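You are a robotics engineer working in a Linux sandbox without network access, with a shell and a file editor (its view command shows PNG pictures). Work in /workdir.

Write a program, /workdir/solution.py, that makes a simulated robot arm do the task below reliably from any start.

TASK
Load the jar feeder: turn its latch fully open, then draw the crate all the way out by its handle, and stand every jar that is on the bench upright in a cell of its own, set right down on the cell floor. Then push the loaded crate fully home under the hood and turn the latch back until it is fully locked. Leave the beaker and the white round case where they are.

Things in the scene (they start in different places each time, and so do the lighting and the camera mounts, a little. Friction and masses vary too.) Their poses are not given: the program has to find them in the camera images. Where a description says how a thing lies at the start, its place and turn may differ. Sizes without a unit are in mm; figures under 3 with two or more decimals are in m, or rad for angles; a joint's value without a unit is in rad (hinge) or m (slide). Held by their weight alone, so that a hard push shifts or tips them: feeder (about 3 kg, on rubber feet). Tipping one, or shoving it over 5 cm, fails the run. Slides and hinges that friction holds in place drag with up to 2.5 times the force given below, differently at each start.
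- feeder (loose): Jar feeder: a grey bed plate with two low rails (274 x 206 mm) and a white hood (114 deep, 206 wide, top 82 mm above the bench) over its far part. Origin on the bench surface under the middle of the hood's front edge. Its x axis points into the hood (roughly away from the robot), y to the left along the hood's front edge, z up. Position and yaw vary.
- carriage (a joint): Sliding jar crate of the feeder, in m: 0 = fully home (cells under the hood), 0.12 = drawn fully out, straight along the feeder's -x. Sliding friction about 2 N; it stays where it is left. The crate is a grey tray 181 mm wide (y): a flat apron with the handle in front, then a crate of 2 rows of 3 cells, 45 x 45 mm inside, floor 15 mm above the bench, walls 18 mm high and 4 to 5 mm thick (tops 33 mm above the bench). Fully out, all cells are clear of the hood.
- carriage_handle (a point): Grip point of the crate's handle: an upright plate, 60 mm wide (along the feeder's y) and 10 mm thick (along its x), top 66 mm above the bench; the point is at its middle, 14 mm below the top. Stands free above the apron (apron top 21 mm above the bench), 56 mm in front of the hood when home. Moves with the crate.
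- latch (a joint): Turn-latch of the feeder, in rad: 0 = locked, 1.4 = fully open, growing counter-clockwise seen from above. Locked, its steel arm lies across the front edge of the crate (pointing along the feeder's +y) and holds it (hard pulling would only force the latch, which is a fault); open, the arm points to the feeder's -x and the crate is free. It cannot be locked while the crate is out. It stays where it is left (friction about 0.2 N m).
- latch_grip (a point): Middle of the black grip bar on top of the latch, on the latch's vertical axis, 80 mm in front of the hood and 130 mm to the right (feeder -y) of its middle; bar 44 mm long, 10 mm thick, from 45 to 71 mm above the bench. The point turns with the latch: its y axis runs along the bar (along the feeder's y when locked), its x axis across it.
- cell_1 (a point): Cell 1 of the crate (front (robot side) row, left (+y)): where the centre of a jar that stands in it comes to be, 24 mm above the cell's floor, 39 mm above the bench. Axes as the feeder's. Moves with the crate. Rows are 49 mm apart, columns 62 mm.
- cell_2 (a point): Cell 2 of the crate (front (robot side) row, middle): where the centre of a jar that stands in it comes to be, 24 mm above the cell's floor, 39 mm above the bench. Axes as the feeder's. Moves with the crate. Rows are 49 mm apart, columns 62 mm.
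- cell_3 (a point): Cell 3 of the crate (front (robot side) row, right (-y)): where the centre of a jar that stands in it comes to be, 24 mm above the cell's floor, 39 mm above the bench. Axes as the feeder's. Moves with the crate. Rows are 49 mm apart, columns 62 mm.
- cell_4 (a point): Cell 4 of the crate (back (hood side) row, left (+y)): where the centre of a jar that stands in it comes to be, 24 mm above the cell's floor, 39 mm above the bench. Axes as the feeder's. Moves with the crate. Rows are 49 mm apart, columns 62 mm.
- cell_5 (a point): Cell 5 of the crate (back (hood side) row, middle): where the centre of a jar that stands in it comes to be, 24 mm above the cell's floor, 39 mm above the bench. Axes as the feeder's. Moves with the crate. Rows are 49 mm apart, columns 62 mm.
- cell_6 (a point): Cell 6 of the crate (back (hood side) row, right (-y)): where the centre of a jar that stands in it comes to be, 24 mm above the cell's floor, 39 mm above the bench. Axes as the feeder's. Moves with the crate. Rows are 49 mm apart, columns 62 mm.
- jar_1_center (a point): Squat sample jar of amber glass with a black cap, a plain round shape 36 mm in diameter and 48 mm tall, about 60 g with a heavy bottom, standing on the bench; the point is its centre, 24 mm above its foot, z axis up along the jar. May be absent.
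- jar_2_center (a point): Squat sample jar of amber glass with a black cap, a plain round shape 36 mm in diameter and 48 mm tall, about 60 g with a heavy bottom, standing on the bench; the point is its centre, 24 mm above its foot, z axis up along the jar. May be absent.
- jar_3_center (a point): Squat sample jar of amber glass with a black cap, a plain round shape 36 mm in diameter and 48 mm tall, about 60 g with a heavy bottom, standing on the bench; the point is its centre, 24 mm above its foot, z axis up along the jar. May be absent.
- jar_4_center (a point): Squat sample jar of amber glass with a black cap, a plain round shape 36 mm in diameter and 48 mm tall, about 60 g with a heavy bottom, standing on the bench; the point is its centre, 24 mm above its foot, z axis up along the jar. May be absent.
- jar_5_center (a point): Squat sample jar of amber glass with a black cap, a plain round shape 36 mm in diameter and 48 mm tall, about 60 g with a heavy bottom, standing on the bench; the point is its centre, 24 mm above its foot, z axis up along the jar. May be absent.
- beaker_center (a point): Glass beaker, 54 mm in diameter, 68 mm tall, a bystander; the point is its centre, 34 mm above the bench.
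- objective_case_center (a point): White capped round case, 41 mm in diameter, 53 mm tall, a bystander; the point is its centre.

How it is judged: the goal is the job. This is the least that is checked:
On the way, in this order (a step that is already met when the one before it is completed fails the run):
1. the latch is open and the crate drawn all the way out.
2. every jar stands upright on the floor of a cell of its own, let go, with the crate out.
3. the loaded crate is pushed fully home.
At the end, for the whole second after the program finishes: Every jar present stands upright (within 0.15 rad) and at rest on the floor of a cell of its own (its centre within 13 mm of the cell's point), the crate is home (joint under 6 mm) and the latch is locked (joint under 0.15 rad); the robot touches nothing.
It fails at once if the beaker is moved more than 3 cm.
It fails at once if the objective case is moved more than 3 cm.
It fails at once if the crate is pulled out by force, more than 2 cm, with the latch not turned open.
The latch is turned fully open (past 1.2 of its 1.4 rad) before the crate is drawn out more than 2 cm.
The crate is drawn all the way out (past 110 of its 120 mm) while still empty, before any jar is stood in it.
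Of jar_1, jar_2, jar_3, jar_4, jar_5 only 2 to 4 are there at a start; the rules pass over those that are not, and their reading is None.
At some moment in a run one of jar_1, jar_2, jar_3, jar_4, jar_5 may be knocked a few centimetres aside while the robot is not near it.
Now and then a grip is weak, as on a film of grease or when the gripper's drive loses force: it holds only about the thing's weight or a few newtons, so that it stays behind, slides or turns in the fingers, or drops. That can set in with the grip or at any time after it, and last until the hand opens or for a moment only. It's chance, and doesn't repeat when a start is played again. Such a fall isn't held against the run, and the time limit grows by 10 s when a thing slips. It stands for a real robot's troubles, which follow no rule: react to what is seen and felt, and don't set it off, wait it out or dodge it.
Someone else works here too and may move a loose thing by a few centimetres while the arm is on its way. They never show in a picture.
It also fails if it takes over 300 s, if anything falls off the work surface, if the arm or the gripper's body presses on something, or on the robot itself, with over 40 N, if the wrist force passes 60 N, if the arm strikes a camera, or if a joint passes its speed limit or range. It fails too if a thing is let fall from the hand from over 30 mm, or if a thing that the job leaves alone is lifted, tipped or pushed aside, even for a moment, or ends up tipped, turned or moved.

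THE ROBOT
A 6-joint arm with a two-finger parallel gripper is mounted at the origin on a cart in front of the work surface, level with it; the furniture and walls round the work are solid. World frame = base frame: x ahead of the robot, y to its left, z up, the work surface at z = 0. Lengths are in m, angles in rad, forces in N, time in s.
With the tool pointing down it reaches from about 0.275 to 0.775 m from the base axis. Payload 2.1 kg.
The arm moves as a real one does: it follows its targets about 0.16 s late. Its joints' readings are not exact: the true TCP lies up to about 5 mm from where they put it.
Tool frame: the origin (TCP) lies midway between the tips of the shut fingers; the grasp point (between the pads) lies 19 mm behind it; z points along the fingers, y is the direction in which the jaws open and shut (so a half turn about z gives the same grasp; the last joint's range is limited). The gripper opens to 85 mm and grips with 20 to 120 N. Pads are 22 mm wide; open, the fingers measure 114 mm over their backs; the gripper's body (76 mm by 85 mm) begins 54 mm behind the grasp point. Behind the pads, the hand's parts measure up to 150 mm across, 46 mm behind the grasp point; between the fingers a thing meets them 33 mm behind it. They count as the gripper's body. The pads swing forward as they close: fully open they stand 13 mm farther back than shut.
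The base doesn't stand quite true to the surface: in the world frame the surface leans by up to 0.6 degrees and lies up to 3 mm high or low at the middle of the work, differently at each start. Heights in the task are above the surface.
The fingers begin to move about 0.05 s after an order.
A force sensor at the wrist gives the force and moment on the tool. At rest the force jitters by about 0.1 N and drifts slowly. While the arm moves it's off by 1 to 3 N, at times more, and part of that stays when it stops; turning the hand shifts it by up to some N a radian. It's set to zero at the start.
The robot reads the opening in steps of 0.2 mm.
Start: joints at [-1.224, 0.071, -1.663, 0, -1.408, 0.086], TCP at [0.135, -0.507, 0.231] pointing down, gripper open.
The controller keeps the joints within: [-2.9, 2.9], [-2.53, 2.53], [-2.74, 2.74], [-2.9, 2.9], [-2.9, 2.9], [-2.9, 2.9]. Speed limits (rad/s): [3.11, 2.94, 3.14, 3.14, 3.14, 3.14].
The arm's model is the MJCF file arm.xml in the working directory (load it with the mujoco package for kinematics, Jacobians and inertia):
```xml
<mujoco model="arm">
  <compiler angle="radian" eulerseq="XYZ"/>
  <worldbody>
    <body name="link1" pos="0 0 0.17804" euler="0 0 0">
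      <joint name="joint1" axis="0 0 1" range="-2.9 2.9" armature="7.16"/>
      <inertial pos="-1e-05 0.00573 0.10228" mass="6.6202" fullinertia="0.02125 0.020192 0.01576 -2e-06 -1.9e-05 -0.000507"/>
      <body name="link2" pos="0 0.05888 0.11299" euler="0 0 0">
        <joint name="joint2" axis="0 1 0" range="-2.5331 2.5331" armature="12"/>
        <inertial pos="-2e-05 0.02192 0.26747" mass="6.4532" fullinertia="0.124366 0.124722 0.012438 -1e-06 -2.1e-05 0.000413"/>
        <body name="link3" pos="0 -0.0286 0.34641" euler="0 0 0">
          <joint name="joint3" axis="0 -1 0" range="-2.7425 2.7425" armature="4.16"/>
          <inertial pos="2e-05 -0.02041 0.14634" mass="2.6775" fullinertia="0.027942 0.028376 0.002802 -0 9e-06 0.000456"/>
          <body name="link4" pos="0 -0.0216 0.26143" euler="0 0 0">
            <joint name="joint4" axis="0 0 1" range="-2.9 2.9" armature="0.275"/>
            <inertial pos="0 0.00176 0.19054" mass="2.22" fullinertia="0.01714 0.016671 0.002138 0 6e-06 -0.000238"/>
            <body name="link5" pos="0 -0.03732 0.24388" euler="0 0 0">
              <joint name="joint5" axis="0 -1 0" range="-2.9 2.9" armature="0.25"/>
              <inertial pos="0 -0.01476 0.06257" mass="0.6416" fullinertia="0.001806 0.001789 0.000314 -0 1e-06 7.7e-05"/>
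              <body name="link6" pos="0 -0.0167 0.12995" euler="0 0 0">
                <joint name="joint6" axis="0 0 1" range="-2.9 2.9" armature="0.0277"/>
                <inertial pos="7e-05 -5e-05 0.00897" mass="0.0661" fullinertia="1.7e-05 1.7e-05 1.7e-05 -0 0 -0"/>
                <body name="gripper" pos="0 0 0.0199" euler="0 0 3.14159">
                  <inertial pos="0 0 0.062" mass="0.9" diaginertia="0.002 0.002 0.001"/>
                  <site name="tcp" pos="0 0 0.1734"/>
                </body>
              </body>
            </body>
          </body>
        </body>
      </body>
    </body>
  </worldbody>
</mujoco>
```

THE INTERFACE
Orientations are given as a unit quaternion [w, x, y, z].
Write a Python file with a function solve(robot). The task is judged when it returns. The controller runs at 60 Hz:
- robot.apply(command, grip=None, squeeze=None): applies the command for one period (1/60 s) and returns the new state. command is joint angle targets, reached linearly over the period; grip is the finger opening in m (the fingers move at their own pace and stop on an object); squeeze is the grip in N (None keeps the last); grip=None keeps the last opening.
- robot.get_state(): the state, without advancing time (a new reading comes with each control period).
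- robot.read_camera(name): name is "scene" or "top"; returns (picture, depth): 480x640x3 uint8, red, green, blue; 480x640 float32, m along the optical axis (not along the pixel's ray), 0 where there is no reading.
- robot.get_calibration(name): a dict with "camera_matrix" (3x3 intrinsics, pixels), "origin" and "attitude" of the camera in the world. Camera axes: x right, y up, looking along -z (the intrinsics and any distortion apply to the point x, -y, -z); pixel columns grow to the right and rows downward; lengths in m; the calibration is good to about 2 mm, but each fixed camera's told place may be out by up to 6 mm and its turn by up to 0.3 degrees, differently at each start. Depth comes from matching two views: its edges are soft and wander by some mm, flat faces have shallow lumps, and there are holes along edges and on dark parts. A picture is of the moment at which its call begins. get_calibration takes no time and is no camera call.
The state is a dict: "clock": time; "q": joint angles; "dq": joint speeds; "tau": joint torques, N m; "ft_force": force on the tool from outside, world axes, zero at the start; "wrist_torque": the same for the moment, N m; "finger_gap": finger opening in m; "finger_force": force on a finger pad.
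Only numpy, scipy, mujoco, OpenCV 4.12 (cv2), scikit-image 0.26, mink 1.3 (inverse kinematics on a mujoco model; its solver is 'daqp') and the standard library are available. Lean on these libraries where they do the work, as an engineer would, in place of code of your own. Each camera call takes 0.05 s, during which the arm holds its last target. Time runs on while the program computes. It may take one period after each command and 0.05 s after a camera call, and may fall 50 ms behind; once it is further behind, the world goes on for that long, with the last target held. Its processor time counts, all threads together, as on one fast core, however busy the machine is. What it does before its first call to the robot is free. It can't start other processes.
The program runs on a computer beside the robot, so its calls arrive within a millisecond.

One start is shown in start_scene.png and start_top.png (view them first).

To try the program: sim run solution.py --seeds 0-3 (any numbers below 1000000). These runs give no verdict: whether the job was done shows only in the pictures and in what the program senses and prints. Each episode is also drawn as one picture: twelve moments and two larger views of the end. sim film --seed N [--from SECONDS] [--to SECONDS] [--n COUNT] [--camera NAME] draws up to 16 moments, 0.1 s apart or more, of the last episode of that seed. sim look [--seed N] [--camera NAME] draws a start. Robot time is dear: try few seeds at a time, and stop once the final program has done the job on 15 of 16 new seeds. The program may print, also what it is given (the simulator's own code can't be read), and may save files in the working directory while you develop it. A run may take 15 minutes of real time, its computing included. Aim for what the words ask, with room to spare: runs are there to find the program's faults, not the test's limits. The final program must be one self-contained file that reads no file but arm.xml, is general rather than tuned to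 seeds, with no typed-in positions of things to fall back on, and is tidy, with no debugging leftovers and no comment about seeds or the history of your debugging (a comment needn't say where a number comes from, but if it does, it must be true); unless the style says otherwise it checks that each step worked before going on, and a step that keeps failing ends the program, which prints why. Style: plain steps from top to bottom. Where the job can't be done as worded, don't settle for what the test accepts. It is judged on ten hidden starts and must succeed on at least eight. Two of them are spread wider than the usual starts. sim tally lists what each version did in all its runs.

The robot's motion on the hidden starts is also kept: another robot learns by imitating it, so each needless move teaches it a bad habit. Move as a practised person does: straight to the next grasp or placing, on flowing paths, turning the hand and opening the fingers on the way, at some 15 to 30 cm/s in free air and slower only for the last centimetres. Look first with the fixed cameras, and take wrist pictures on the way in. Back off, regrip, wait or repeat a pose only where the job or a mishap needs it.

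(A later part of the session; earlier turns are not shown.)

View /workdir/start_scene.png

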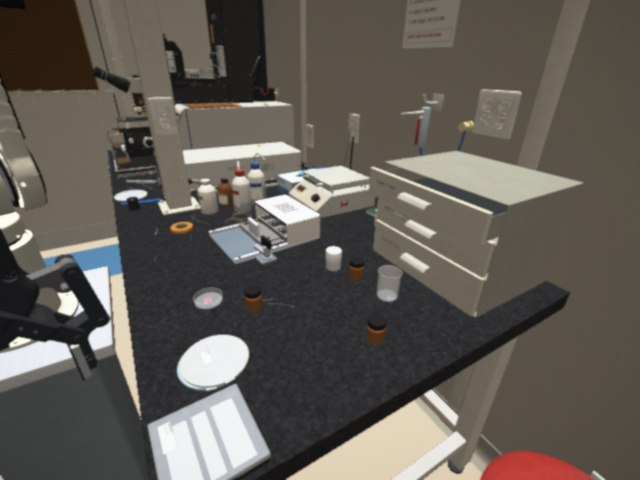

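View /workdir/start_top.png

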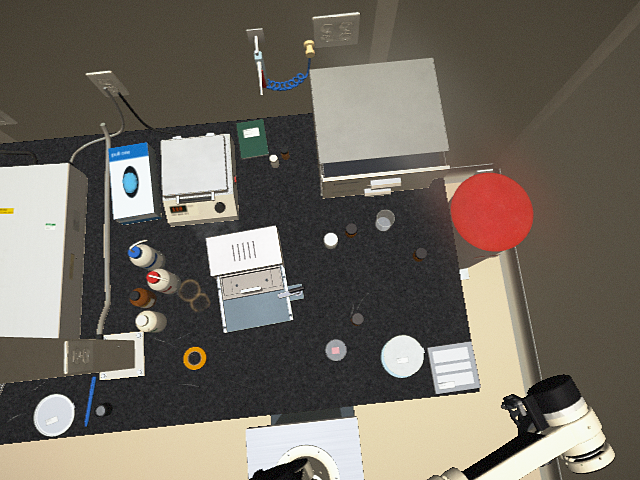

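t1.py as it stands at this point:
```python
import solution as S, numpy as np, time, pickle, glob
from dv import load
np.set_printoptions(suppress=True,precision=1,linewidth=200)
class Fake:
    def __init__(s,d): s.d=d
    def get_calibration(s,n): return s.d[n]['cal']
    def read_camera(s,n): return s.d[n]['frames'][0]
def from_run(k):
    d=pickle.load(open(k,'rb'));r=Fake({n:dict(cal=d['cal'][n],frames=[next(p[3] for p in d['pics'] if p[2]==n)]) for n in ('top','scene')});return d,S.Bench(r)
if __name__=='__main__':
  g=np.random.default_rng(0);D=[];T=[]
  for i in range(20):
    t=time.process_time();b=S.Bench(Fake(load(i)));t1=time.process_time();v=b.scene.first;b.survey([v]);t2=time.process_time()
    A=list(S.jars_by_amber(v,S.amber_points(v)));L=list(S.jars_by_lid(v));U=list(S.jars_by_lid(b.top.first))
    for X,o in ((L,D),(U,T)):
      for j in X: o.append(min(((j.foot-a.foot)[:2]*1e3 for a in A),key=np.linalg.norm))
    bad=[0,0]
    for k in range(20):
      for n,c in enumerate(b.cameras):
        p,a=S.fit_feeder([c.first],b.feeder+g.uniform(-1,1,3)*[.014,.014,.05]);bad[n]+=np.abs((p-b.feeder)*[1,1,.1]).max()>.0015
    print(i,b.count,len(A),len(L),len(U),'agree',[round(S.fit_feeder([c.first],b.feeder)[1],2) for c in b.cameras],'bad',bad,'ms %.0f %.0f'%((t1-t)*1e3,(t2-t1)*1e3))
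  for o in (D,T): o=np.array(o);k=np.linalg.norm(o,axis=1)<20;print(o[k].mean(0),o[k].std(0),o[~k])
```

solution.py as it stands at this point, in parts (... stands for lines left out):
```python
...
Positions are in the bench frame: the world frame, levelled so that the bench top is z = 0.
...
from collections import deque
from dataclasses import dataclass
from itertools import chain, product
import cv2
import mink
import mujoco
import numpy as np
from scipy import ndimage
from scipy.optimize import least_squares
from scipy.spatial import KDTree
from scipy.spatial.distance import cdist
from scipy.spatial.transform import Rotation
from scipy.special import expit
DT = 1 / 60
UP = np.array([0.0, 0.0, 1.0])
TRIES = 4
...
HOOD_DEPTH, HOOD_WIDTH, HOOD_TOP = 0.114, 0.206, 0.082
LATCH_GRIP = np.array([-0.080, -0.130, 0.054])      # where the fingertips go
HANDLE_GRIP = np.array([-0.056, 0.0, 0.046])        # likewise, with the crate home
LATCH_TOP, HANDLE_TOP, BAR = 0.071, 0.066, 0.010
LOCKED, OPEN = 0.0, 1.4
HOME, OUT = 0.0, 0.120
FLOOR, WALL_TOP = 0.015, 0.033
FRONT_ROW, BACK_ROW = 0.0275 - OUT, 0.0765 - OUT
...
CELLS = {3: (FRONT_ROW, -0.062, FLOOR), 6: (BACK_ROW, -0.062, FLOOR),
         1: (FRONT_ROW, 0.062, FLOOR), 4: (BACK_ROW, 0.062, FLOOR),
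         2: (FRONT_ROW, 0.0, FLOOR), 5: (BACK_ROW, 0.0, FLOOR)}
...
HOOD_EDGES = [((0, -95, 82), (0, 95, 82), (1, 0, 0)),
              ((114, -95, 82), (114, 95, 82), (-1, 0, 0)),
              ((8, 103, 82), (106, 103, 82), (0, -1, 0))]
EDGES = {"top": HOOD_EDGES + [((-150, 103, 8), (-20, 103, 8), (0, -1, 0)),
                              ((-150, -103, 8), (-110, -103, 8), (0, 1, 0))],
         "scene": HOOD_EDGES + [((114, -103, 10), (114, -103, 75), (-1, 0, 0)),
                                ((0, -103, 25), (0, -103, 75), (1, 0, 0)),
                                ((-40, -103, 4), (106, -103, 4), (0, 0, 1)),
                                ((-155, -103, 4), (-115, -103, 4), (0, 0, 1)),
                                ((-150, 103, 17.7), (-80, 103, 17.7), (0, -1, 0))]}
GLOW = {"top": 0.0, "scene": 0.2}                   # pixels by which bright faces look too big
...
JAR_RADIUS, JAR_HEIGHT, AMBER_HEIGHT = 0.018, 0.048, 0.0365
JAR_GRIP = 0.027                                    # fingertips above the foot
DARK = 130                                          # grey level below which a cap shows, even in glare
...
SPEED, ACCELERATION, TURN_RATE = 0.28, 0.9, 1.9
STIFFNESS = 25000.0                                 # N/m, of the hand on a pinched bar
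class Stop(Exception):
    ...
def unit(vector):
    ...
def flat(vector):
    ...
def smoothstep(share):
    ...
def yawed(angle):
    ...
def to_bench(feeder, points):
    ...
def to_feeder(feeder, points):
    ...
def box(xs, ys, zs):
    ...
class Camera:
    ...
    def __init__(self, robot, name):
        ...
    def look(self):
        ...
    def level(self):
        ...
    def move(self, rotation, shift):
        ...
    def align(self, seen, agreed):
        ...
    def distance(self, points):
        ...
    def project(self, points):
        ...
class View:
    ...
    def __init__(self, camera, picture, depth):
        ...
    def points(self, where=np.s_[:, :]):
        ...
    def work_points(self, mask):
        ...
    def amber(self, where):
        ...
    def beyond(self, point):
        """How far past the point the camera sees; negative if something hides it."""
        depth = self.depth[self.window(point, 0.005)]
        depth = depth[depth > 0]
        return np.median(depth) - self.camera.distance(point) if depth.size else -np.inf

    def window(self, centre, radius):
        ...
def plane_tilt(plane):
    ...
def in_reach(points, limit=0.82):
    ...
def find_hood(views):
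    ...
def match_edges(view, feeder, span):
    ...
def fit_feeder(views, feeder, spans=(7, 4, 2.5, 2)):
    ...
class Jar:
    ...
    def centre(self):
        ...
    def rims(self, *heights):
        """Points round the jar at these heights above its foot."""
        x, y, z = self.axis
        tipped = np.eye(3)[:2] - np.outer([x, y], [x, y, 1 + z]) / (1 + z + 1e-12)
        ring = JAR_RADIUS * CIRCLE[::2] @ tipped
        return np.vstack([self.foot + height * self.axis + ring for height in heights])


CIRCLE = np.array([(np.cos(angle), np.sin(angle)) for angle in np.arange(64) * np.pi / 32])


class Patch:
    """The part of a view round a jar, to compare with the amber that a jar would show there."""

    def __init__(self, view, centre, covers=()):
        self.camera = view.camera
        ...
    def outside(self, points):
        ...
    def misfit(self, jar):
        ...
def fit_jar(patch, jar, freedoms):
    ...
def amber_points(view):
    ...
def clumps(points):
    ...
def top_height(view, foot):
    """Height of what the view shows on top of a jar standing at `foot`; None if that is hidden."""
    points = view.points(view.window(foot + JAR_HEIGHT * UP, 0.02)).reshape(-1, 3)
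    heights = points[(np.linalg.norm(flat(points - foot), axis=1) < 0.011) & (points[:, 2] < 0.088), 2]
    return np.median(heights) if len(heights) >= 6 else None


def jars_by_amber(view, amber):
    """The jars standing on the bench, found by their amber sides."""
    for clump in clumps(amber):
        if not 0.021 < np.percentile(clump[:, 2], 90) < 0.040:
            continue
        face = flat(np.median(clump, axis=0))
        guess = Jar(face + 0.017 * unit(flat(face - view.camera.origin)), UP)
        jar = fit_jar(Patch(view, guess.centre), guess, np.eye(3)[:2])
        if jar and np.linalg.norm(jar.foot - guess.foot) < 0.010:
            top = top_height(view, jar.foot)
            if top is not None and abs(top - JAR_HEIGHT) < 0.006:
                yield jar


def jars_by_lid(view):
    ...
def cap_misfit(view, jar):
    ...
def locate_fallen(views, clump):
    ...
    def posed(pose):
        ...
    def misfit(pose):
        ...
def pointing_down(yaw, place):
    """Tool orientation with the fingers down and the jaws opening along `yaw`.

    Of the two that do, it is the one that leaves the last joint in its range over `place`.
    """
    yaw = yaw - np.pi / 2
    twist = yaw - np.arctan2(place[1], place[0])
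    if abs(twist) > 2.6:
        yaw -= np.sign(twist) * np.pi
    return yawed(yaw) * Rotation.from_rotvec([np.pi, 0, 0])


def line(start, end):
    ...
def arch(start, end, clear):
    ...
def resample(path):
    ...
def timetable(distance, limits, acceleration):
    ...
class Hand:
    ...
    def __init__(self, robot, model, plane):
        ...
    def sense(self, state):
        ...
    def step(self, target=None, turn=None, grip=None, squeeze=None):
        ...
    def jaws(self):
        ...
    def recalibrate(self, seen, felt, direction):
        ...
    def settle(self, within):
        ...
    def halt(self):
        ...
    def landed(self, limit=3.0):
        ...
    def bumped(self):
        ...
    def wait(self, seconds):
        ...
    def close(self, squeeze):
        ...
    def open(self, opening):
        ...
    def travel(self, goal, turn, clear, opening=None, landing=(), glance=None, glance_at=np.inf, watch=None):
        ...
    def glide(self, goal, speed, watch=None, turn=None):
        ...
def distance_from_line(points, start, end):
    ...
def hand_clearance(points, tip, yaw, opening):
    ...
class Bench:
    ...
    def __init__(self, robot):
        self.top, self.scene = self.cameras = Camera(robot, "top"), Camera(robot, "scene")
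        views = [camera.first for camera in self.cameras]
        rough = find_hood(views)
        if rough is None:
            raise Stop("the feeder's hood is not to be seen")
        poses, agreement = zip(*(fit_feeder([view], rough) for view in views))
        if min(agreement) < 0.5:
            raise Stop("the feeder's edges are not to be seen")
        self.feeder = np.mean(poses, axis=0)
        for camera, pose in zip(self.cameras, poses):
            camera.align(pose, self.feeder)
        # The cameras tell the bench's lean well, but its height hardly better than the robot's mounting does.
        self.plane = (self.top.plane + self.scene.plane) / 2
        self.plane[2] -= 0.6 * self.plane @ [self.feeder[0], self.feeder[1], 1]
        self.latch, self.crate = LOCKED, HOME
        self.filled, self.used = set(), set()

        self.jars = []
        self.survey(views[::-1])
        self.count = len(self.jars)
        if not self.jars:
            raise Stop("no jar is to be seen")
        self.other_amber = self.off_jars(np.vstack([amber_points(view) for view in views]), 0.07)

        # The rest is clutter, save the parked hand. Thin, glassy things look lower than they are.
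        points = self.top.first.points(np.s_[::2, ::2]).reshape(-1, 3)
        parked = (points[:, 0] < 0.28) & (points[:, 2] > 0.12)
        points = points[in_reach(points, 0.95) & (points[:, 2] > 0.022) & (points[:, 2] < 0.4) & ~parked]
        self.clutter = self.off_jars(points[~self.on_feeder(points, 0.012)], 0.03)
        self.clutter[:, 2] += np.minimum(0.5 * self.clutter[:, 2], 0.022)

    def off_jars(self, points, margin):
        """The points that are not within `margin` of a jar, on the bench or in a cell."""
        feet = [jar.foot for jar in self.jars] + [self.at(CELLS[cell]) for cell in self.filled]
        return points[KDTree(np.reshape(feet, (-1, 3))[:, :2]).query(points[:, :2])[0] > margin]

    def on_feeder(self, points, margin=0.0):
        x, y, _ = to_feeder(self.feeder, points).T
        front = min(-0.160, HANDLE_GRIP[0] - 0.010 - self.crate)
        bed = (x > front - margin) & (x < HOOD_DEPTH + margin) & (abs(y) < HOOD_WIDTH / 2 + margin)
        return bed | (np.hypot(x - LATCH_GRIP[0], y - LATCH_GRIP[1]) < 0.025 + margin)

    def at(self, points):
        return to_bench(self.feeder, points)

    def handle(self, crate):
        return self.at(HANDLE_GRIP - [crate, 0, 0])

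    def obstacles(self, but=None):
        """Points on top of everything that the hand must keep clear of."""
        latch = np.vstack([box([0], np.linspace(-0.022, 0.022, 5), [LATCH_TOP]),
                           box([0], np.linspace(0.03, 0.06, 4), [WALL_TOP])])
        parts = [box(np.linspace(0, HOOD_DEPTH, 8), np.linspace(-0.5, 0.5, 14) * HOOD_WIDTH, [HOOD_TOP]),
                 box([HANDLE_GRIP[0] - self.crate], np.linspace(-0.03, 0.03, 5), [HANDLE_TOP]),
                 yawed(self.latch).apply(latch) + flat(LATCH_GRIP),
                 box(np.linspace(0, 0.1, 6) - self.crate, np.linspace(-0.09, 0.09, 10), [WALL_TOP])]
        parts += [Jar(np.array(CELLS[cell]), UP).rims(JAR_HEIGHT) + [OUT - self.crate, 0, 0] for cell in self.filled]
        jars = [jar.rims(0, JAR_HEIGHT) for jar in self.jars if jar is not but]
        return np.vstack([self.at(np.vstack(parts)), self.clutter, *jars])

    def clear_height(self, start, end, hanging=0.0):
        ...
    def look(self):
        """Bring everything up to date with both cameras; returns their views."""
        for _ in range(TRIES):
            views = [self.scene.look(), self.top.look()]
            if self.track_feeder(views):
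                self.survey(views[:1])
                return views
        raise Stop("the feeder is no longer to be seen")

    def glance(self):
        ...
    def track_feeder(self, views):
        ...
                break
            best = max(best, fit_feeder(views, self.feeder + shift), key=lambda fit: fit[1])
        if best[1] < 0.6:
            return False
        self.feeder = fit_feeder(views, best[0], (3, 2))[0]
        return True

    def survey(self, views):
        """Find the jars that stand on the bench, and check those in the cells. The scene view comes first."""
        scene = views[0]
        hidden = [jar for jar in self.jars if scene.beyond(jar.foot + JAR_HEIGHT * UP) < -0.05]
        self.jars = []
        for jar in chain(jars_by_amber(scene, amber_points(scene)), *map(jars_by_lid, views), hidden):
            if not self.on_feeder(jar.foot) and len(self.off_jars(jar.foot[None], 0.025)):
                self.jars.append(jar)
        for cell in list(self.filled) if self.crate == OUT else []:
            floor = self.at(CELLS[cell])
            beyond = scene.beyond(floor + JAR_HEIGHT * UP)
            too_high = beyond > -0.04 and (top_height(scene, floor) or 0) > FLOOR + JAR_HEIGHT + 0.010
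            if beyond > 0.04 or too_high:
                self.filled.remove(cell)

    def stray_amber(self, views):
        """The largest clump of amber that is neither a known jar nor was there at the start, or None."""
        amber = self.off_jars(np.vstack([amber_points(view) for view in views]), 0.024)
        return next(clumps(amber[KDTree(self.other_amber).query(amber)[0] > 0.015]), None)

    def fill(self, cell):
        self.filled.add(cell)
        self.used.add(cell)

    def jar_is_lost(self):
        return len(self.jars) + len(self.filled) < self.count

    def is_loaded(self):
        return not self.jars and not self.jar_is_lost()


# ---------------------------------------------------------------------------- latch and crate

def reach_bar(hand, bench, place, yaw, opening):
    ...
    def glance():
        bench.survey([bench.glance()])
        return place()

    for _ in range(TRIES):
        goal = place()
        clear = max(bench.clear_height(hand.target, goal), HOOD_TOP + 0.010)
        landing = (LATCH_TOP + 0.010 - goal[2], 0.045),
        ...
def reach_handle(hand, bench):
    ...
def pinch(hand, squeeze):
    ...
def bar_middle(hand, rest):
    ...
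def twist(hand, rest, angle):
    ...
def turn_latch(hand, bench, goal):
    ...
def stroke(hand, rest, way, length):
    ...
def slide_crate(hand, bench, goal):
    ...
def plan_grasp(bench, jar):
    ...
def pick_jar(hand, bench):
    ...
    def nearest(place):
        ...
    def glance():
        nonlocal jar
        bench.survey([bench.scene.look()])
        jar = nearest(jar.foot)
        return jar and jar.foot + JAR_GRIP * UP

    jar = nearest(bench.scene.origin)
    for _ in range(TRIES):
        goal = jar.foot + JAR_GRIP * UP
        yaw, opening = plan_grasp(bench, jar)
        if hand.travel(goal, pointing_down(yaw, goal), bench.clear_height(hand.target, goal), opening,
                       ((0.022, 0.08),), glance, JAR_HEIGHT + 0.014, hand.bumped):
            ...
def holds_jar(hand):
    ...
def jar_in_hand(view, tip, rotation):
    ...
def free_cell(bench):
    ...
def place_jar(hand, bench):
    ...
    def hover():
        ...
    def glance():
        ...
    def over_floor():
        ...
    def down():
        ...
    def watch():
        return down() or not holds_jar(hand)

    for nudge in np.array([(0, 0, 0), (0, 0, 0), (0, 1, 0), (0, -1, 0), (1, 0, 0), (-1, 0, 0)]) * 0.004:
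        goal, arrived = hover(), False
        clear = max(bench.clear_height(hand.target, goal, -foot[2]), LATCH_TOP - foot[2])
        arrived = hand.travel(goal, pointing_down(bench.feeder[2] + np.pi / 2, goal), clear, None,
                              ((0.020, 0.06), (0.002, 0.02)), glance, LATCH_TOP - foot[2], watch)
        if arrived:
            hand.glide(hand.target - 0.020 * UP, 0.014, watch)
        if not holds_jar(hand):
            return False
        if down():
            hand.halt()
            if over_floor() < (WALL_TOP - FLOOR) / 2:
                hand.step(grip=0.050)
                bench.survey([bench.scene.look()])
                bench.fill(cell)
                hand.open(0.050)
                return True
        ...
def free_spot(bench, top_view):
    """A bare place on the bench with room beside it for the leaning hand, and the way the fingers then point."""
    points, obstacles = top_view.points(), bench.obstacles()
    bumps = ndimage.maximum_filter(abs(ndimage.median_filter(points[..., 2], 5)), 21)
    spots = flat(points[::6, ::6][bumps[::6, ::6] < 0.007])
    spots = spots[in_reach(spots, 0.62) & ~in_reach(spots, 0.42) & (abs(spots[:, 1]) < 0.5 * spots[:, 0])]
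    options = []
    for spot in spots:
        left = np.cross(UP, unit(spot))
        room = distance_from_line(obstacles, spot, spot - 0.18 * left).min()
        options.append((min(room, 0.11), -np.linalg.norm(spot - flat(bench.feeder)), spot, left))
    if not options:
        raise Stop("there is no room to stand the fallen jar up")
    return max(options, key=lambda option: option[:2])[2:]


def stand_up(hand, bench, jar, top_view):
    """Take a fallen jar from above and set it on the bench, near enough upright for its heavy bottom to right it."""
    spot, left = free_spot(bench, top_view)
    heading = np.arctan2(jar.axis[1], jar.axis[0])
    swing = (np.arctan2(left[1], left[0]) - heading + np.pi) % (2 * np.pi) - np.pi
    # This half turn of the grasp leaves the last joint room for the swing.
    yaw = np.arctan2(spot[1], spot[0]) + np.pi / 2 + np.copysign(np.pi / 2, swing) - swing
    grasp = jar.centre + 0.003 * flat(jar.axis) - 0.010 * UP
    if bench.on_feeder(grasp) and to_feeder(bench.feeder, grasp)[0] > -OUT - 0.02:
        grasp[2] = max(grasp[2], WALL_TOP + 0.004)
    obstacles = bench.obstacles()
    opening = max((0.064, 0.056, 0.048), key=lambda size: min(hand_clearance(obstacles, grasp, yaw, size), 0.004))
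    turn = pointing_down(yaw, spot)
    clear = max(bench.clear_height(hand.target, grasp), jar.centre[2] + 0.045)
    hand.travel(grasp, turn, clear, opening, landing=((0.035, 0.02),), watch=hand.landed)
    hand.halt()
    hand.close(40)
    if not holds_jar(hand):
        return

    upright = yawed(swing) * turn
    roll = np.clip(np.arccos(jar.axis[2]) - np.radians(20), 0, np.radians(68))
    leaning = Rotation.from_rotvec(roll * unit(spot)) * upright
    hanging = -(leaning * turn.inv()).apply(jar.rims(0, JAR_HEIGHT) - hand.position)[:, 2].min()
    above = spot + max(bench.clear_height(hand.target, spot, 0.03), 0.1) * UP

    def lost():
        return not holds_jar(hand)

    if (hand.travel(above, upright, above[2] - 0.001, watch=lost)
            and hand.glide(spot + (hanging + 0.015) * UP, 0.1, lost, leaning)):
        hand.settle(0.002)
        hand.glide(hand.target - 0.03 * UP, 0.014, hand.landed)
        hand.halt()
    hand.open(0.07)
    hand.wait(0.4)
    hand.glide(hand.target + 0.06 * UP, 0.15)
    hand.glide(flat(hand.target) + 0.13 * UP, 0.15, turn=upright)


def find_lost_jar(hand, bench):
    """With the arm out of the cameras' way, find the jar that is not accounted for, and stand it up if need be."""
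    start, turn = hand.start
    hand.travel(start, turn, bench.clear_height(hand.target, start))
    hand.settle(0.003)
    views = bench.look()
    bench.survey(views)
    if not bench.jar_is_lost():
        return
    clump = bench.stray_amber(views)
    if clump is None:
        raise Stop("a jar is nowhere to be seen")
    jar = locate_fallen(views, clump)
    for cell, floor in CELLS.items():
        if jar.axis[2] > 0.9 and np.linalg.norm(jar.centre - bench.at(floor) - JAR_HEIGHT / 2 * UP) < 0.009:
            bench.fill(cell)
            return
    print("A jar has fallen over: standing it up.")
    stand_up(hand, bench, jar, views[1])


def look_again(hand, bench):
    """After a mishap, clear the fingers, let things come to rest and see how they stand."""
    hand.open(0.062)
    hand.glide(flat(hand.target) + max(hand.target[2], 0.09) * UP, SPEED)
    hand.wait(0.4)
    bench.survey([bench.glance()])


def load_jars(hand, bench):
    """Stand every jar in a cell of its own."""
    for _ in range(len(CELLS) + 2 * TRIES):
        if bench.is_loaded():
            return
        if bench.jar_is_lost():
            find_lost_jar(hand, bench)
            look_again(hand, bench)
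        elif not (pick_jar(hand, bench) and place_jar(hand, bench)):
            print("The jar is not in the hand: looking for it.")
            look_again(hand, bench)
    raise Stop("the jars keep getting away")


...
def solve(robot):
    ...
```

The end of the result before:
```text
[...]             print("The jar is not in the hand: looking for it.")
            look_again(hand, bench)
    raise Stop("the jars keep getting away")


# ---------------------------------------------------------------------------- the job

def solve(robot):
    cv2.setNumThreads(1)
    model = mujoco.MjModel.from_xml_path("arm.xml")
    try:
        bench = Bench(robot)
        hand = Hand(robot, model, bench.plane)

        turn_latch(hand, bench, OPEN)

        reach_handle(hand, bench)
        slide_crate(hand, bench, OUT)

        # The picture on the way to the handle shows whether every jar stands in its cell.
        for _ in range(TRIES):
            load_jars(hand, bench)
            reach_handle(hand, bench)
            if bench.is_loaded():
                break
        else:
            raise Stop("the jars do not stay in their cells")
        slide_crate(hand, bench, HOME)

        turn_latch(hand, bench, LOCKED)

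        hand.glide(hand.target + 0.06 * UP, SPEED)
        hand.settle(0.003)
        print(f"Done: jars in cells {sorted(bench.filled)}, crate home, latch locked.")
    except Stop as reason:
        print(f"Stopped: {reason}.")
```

```bash
cd /workdir; export OMP_NUM_THREADS=1 OPENBLAS_NUM_THREADS=1; python - <<'E'
exec(open('ed.py').read())
rep('''    hand.travel(grasp, turn, clear, opening, landing=((0.035, 0.02),), watch=hand.landed)
    hand.halt()
''','''    if hand.travel(grasp, turn, clear, opening, landing=((0.035, 0.02),), watch=hand.landed):
        hand.glide(grasp - 0.002 * UP, 0.01, hand.landed)
    hand.halt()
''')
c='CIRCLE = np.array([(np.cos(angle), np.sin(angle)) for angle in np.arange(64) * np.pi / 32])\n'
rep("\n\n"+c,"");rep("TRIES = 4\n",c+"TRIES = 4\n")
rep("def jars_by_amber(view, amber):","def jars_by_amber(view):");rep("for clump in clumps(amber):","for clump in clumps(amber_points(view)):")
between("    def survey(self, views):","        for cell in list(self.filled)",'''    def survey(self, scene):
        """Find the jars that stand on the bench, and check those in the cells.

        A jar known from before is kept as long as the scene camera cannot see through its lid.
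        """
        known = [jar for jar in self.jars if scene.beyond(jar.foot + JAR_HEIGHT * UP) < 0.012]
        self.jars = []
        for jar in chain(jars_by_amber(scene), jars_by_lid(scene), known):
            if not self.on_feeder(jar.foot, 0.012) and len(self.off_jars(jar.foot[None], 0.03)):
                self.jars.append(jar)
''')
rep("self.jars = []\n        self.survey(views[::-1])","self.jars = list(jars_by_lid(self.top.first))\n        self.survey(self.scene.first)")
rep("self.survey(views[:1])","self.survey(views[0])")
rep("bench.survey([bench.glance()])","bench.survey(bench.glance())");rep("bench.survey([bench.scene.look()])","bench.survey(bench.scene.look())")
rep("    bench.survey(views)\n","    bench.jars += jars_by_lid(views[1])\n    bench.survey(views[0])\n")
rep("The largest clump","The densest clump")
rep("landing = (LATCH_TOP + 0.010 - goal[2], 0.045),","landing = [(LATCH_TOP + 0.010 - goal[2], 0.045)]")
rep("((0.022, 0.08),)","[(0.022, 0.08)]");rep("((0.020, 0.06), (0.002, 0.02))","[(0.020, 0.06), (0.002, 0.02)]");rep("((0.035, 0.02),)","[(0.035, 0.02)]")
rep("    twist = yaw - np.arctan2(place[1], place[0])\n    if abs(twist) > 2.6:\n        yaw -= np.sign(twist) * np.pi","    wrist = yaw - np.arctan2(place[1], place[0])\n    if abs(wrist) > 2.6:\n        yaw -= np.sign(wrist) * np.pi")
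rep("    def on_feeder(self, points, margin=0.0):\n","    def on_feeder(self, points, margin=0.0):\n        \"\"\"Which points lie over the feeder, its crate or its latch.\"\"\"\n")
rep("    def at(self, points):\n","    def at(self, points):\n        \"\"\"Points of the feeder in the bench frame.\"\"\"\n")
save()
E
sed -i 's/b.survey(\[v\])/b.survey(v)/; s/S.jars_by_amber(v,S.amber_points(v))/S.jars_by_amber(v)/' t1.py; python t1.py | cut -c1-12 | head -20 | tr '\n' '|'; echo; sim run mishap.py --seeds 17 | grep -v drawn; sim run dev.py --seeds 20 | grep -v drawn
```

```text
0 3 3 3 3 ag|1 2 2 2 2 ag|2 3 3 3 3 ag|3 2 2 2 2 ag|4 3 3 3 3 ag|5 2 2 2 2 ag|6 4 4 4 4 ag|7 3 3 3 3 ag|8 2 2 2 2 ag|9 3 3 3 3 ag|10 3 3 3 3 a|11 2 2 2 2 a|12 4 4 4 4 a|13 4 4 2 4 a|14 4 4 4 4 a|15 2 2 2 2 a|16 2 2 2 2 a|17 3 3 3 3 a|18 2 2 2 2 a|19 3 3 2 3 a|
seed 17: stopped at 57.79 s: the force at the wrist passed 60 N (57.79 s, 0.79 s of it while the program computed)
  peaks (forces smoothed over 0.04 s; joint_speed as a share of its limit): {'wrist_N': 77.35, 'joint_speed': 0.67}; upsets: ['jar_3 knocked at 45.7 s']
  printed:
    feeder [566.6  49.9   1.9] jars [[564.0, -400.0], [529.0, -298.0], [599.0, -247.0]]
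    4.3 pinch gap 8.9 Fmax 8
    4.9 twist 0.351 Fmax 4
    The latch slipped or stuck: gripping it again.
    7.0 twist 1.084 Fmax 7
    10.1 pinch gap 9.2 Fmax 12
    10.7 stroke False Fmax 8
    The crate slipped or stuck: gripping it again.
    12.7 stroke True Fmax 18
    15.9 pick_jar (True, array([ 564.4, -399.9,   27.6])) Fmax 11
    The jar is not in the hand: looking for it.
    23.4 look_again ([array([ 529.2, -297.5]), array([ 598.5, -246.7])], set()) Fmax 1
    26.1 locate_fallen (array([ 478.4, -170.7,   17.8]), [0.18, -0.98, 0.02])
    A jar has fallen over: standing it up.
    39.3 stand_up None Fmax 10
    39.8 look_again ([array([ 539.1, -298.5]), array([ 481.1, -260.1]), array([ 598.5, -246.8]), array([542.3, 403.8])], set()) Fmax 1
    41.5 pick_jar (True, array([ 539.4, -298.7,   27.7])) Fmax 12
    43.2 jar_in_hand [  1.    0.  -26.1]
    44.5 place_jar (True, array([-93.2, -62. ,  41.9])) Fmax 23
    46.7 pick_jar (True, array([ 481.5, -260. ,   27.5])) Fmax 12
    48.3 jar_in_hand [  0.3   0.  -25. ]
    49.5 place_jar (True, array([-43.5, -62. ,  42.1])) Fmax 19
    51.8 pick_jar (True, array([ 598.8, -246.7,   27.6])) Fmax 12
    53.8 jar_in_hand [  2.    0.1 -28.1]
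    55.2 place_jar (True, array([-94.4,  62. ,  41.5])) Fmax 19
1 run
seed 20: ran (41.57 s, 0.12 s of it while the program computed)
  peaks (forces smoothed over 0.04 s; joint_speed as a share of its limit): {'wrist_N': 17.06, 'joint_speed': 0.71}; upsets: ['jar_1 was moved 26 mm at 1.9 s']
  printed:
    feeder [576.6 106.   -3.6] jars [[418.0, -288.0], [608.0, -360.0], [562.0, -310.0]]
    4.5 pinch gap 8.7 Fmax 8
    6.5 twist 1.426 Fmax 12
    9.6 pinch gap 9.2 Fmax 17
    11.4 stroke True Fmax 14
    14.3 pick_jar (True, array([ 418.4, -287.7,   27.6])) Fmax 13
    16.1 jar_in_hand [  0.3  -0.  -26.3]
    17.4 place_jar (True, array([-92.4, -62. ,  42.8])) Fmax 21
    20.3 pick_jar (True, array([ 608.3, -359.5,   27.6])) Fmax 11
    22.3 jar_in_hand [  1.2  -0.1 -26.7]
    23.5 place_jar (True, array([-44.3, -62. ,  42.8])) Fmax 19
    26.2 pick_jar (True, array([ 541.4, -294.1,   27.5])) Fmax 11
    28.6 jar_in_hand [  0.8  -0.  -28.2]
    29.9 place_jar (True, array([-93.1,  62. ,  42.9])) Fmax 18
    32.9 pinch gap 9.2 Fmax 9
       lids [(1, [0.6, -1.5]), (3, [0.7, -0.4]), (6, [-0.3, -0.7])]
    34.5 stroke True Fmax 12
    37.5 pinch gap 8.7 Fmax 13
    39.4 twist -1.419 Fmax 5
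    Done: jars in cells [1, 3, 6], crate home, latch locked.
    key 3694272
1 run
```

```bash
cd /workdir; export OMP_NUM_THREADS=1 OPENBLAS_NUM_THREADS=1; python - <<'E'
exec(open('ed.py').read())
rep('''"""How far past the point the camera sees; negative if something hides it."""''','''"""How far past the point the camera sees: negative if something hides it, 0 without depth."""''')
rep("if depth.size else -np.inf","if depth.size else 0.0")
rep('''            if not self.on_feeder(jar.foot, 0.012) and len(self.off_jars(jar.foot[None], 0.03)):
                self.jars.append(jar)
''','''            taller_thing = self.top.first.beyond(jar.foot + JAR_HEIGHT * UP) < -0.022
            if not taller_thing and not self.on_feeder(jar.foot, 0.012) and len(self.off_jars(jar.foot[None], 0.03)):
                self.jars.append(jar)
''')
rep('''                self.filled.remove(cell)
''','''                self.filled.remove(cell)
        self.stray = self.stray_amber([scene]) if self.jar_is_lost() else None
''')
rep("self.jars = list(jars_by_lid(self.top.first))","self.jars, self.count = list(jars_by_lid(self.top.first)), 0")
rep('''        return np.vstack([self.at(np.vstack(parts)), self.clutter, *jars])''','''        if self.stray is not None:
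            jars.append(self.stray + 0.01 * UP)
        return np.vstack([self.at(np.vstack(parts)), self.clutter, *jars])''')
rep('''    def is_loaded(self):''','''    def cells_are_clear(self):
        """Whether it is sure that no lost jar lies on the feeder."""
        return not self.jar_is_lost() or (self.stray is not None and not self.on_feeder(self.stray, 0.02).any())

    def is_loaded(self):''')
rep("        if bench.jar_is_lost():\n            find_lost_jar","        if not (bench.jars and bench.cells_are_clear()):\n            find_lost_jar")
rep("    jar = locate_fallen(views, clump)\n","    jar, bench.stray = locate_fallen(views, clump), None\n")
rep('''                bench.survey(bench.scene.look())
                bench.fill(cell)
''','''                bench.fill(cell)
                bench.survey(bench.scene.look(), but=cell)
''')
rep("def survey(self, scene):","def survey(self, scene, but=None):")
rep('''"""Find the jars that stand on the bench, and check those in the cells.

''','''"""Find the jars that stand on the bench, and check those in the cells, `but` the one in the fingers.

''')
rep("for cell in list(self.filled) if self.crate == OUT else []:","for cell in self.filled - {but} if self.crate == OUT else []:")
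rep("< 0.5 * spots[:, 0]","< 0.6 * spots[:, 0]")
save()
E
python t1.py | cut -c1-12 | head -20 | tr '\n' '|'; echo; cat > t8.py <<'E'
from t1 import *
# what else the start pictures offer as a jar, and whether the height test rejects the tall clutter
for i in range(20):
    b=S.Bench(Fake(load(i)));A=b.other_amber;c=np.median(A[A[:,2]>.03],0)
    print(i,'bottle',[round(b.top.first.beyond(S.flat(c)+[dx,dy,.048])*1e3) for dx,dy in ((0,0),(0,.01),(0,.02),(.01,.01),(-.01,.01))],'jars',[round(b.top.first.beyond(j.foot+[0,0,.048])*1e3) for j in b.jars])
E
python t8.py; sim run mishap.py --seeds 17 | grep -v drawn
```

```text
0 3 3 3 3 ag|1 2 2 2 2 ag|2 3 3 3 3 ag|3 2 2 2 2 ag|4 3 3 3 3 ag|5 2 2 2 2 ag|6 4 4 4 4 ag|7 3 3 3 3 ag|8 2 2 2 2 ag|9 3 3 3 3 ag|10 3 3 3 3 a|11 2 2 2 2 a|12 4 4 4 4 a|13 4 4 2 4 a|14 4 4 4 4 a|15 2 2 2 2 a|16 2 2 2 2 a|17 3 3 3 3 a|18 2 2 2 2 a|19 3 3 2 3 a|
0 bottle [-19, -32, -42, -29, -29] jars [4, -1, 1]
1 bottle [-25, -32, -40, -29, -30] jars [-2, 1]
2 bottle [-18, -31, -39, -29, -24] jars [2, 4, 4]
3 bottle [-24, -33, -42, -32, -26] jars [4, 2]
4 bottle [-20, -32, -43, -32, -29] jars [3, -1, 5]
5 bottle [-25, -31, -38, -36, -24] jars [4, -1]
6 bottle [-24, -36, -45, -31, -36] jars [0, 5, 3, 2]
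7 bottle [-13, -30, -38, -31, -24] jars [3, 14, 3]
8 bottle [-13, -33, -46, -27, -32] jars [-1, 6]
9 bottle [-23, -31, -39, -30, -25] jars [0, 3, 2]
10 bottle [-20, -31, -35, -28, -24] jars [4, 0, 4]
11 bottle [-15, -28, -37, -31, -24] jars [2, 0]
12 bottle [-21, -30, -37, -29, -27] jars [3, 4, 3, 2]
13 bottle [-22, -34, -39, -34, -29] jars [7, 3, 3, 5]
14 bottle [-19, -32, -41, -34, -27] jars [-2, 3, -1, 1]
15 bottle [-15, -27, -38, -26, -24] jars [-2, 2]
16 bottle [-22, -32, -43, -32, -30] jars [4, 7]
17 bottle [-14, -30, -44, -31, -23] jars [1, 3, 3]
18 bottle [-12, -28, -39, -27, -27] jars [10, 3]
19 bottle [-22, -34, -42, -35, -27] jars [4, -2, 0]
seed 17: ran (66.8 s, 1.0 s of it while the program computed)
  peaks (forces smoothed over 0.04 s; joint_speed as a share of its limit): {'wrist_N': 18.99, 'joint_speed': 0.68}; upsets: ['jar_3 knocked at 44.2 s']
  printed:
    feeder [566.6  49.9   1.9] jars [[564.0, -400.0], [529.0, -298.0], [599.0, -247.0]]
    4.3 pinch gap 8.9 Fmax 8
    4.9 twist 0.351 Fmax 4
    The latch slipped or stuck: gripping it again.
    7.0 twist 1.084 Fmax 7
    10.1 pinch gap 9.2 Fmax 12
    10.7 stroke False Fmax 8
    The crate slipped or stuck: gripping it again.
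    12.7 stroke True Fmax 18
    15.9 pick_jar (True, array([ 564.3, -399.9,   27.6])) Fmax 11
    The jar is not in the hand: looking for it.
    23.4 look_again ([array([ 529.2, -297.5]), array([ 598.5, -246.7])], set()) Fmax 1
    25.4 pick_jar (True, array([ 529.6, -297.7,   27.8])) Fmax 12
    27.1 jar_in_hand [  0.9   0.  -25.7]
    28.3 place_jar (True, array([-93.1, -62. ,  42. ])) Fmax 23
    30.6 pick_jar (True, array([ 598.8, -246.8,   27.6])) Fmax 12
    32.0 jar_in_hand [  1.8   0.1 -23.6]
    33.1 place_jar (True, array([-44.9, -62.1,  42. ])) Fmax 14
    36.4 locate_fallen (array([ 478.3, -171. ,   18.2]), [0.18, -0.98, 0.03])
    A jar has fallen over: standing it up.
    49.8 stand_up None Fmax 9
    50.2 look_again ([array([ 574.1, -193.7])], {3, 6}) Fmax 0
    51.9 pick_jar (True, array([ 574.3, -193.8,   27.4])) Fmax 12
    53.7 jar_in_hand [  1.5   0.1 -28.2]
    55.1 place_jar (True, array([-93.8,  62. ,  41.6])) Fmax 19
    58.2 pinch gap 9.2 Fmax 10
       lids [(1, [-1.2, -1.6]), (3, [-4.1, 0.4]), (6, [-1.3, -1.5])]
    59.8 stroke True Fmax 14
    62.8 pinch gap 8.9 Fmax 10
    64.6 twist -1.409 Fmax 11
    Done: jars in cells [1, 3, 6], crate home, latch locked.
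    key 3652424
1 run
```

```bash
cd /workdir; export OMP_NUM_THREADS=1 OPENBLAS_NUM_THREADS=1; python - <<'E'
exec(open('ed.py').read())
rep("self.top.first.beyond(jar.foot + JAR_HEIGHT * UP) < -0.022","peak_height(self.top.first, jar.foot) > JAR_HEIGHT + 0.014")
rep('''def jars_by_amber(''','''def peak_height(view, foot):
    """Height of the higher parts of whatever the view shows in the footprint of a jar at `foot`."""
    points = view.points(view.window(foot + JAR_HEIGHT * UP, 0.05)).reshape(-1, 3)
    heights = points[(np.linalg.norm(flat(points - foot), axis=1) < 0.015) & (points[:, 2] < 0.5), 2]
    return np.percentile(heights, 80) if heights.size else 0.0


def jars_by_amber(''')
save()
E
cat > t8.py <<'E'
from t1 import *
for i in range(20):
    b=S.Bench(Fake(load(i)));A=b.other_amber;c=np.median(A[A[:,2]>.03],0)
    print(i,b.count,'bottle',[round(S.peak_height(b.top.first,S.flat(c)+[dx,dy,0])*1e3) for dx,dy in ((0,-.008),(0,0),(0,.01),(0,.02),(.01,.0),(-.01,.0))],'jars',[round(S.peak_height(b.top.first,j.foot)*1e3) for j in b.jars])
E
python t8.py
```

```text
0 3 bottle [79, 87, 102, 103, 87, 83] jars [45, 50, 50]
1 2 bottle [76, 85, 97, 101, 84, 83] jars [50, 49]
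2 3 bottle [77, 84, 99, 101, 86, 81] jars [47, 47, 45]
3 2 bottle [76, 89, 100, 102, 86, 84] jars [46, 47]
4 3 bottle [79, 87, 98, 99, 87, 83] jars [46, 52, 47]
5 2 bottle [78, 87, 97, 99, 88, 79] jars [47, 51]
6 4 bottle [83, 91, 104, 105, 88, 89] jars [49, 44, 48, 48]
7 3 bottle [77, 88, 101, 103, 93, 80] jars [48, 45, 47]
8 2 bottle [78, 90, 101, 103, 85, 87] jars [49, 44]
9 3 bottle [76, 87, 98, 99, 84, 80] jars [49, 47, 48]
10 3 bottle [74, 83, 99, 103, 84, 79] jars [45, 49, 45]
11 2 bottle [74, 83, 98, 100, 83, 79] jars [47, 49]
12 4 bottle [76, 86, 99, 101, 85, 81] jars [48, 49, 47, 48]
13 4 bottle [79, 87, 101, 102, 86, 85] jars [46, 48, 50, 49]
14 4 bottle [80, 91, 103, 104, 92, 84] jars [50, 48, 50, 48]
15 2 bottle [73, 84, 99, 100, 85, 79] jars [50, 46]
16 2 bottle [77, 86, 99, 101, 86, 83] jars [48, 45]
17 3 bottle [76, 88, 97, 100, 82, 82] jars [48, 45, 47]
18 2 bottle [72, 85, 101, 103, 82, 81] jars [45, 48]
19 3 bottle [82, 91, 101, 103, 91, 86] jars [45, 49, 48]
```

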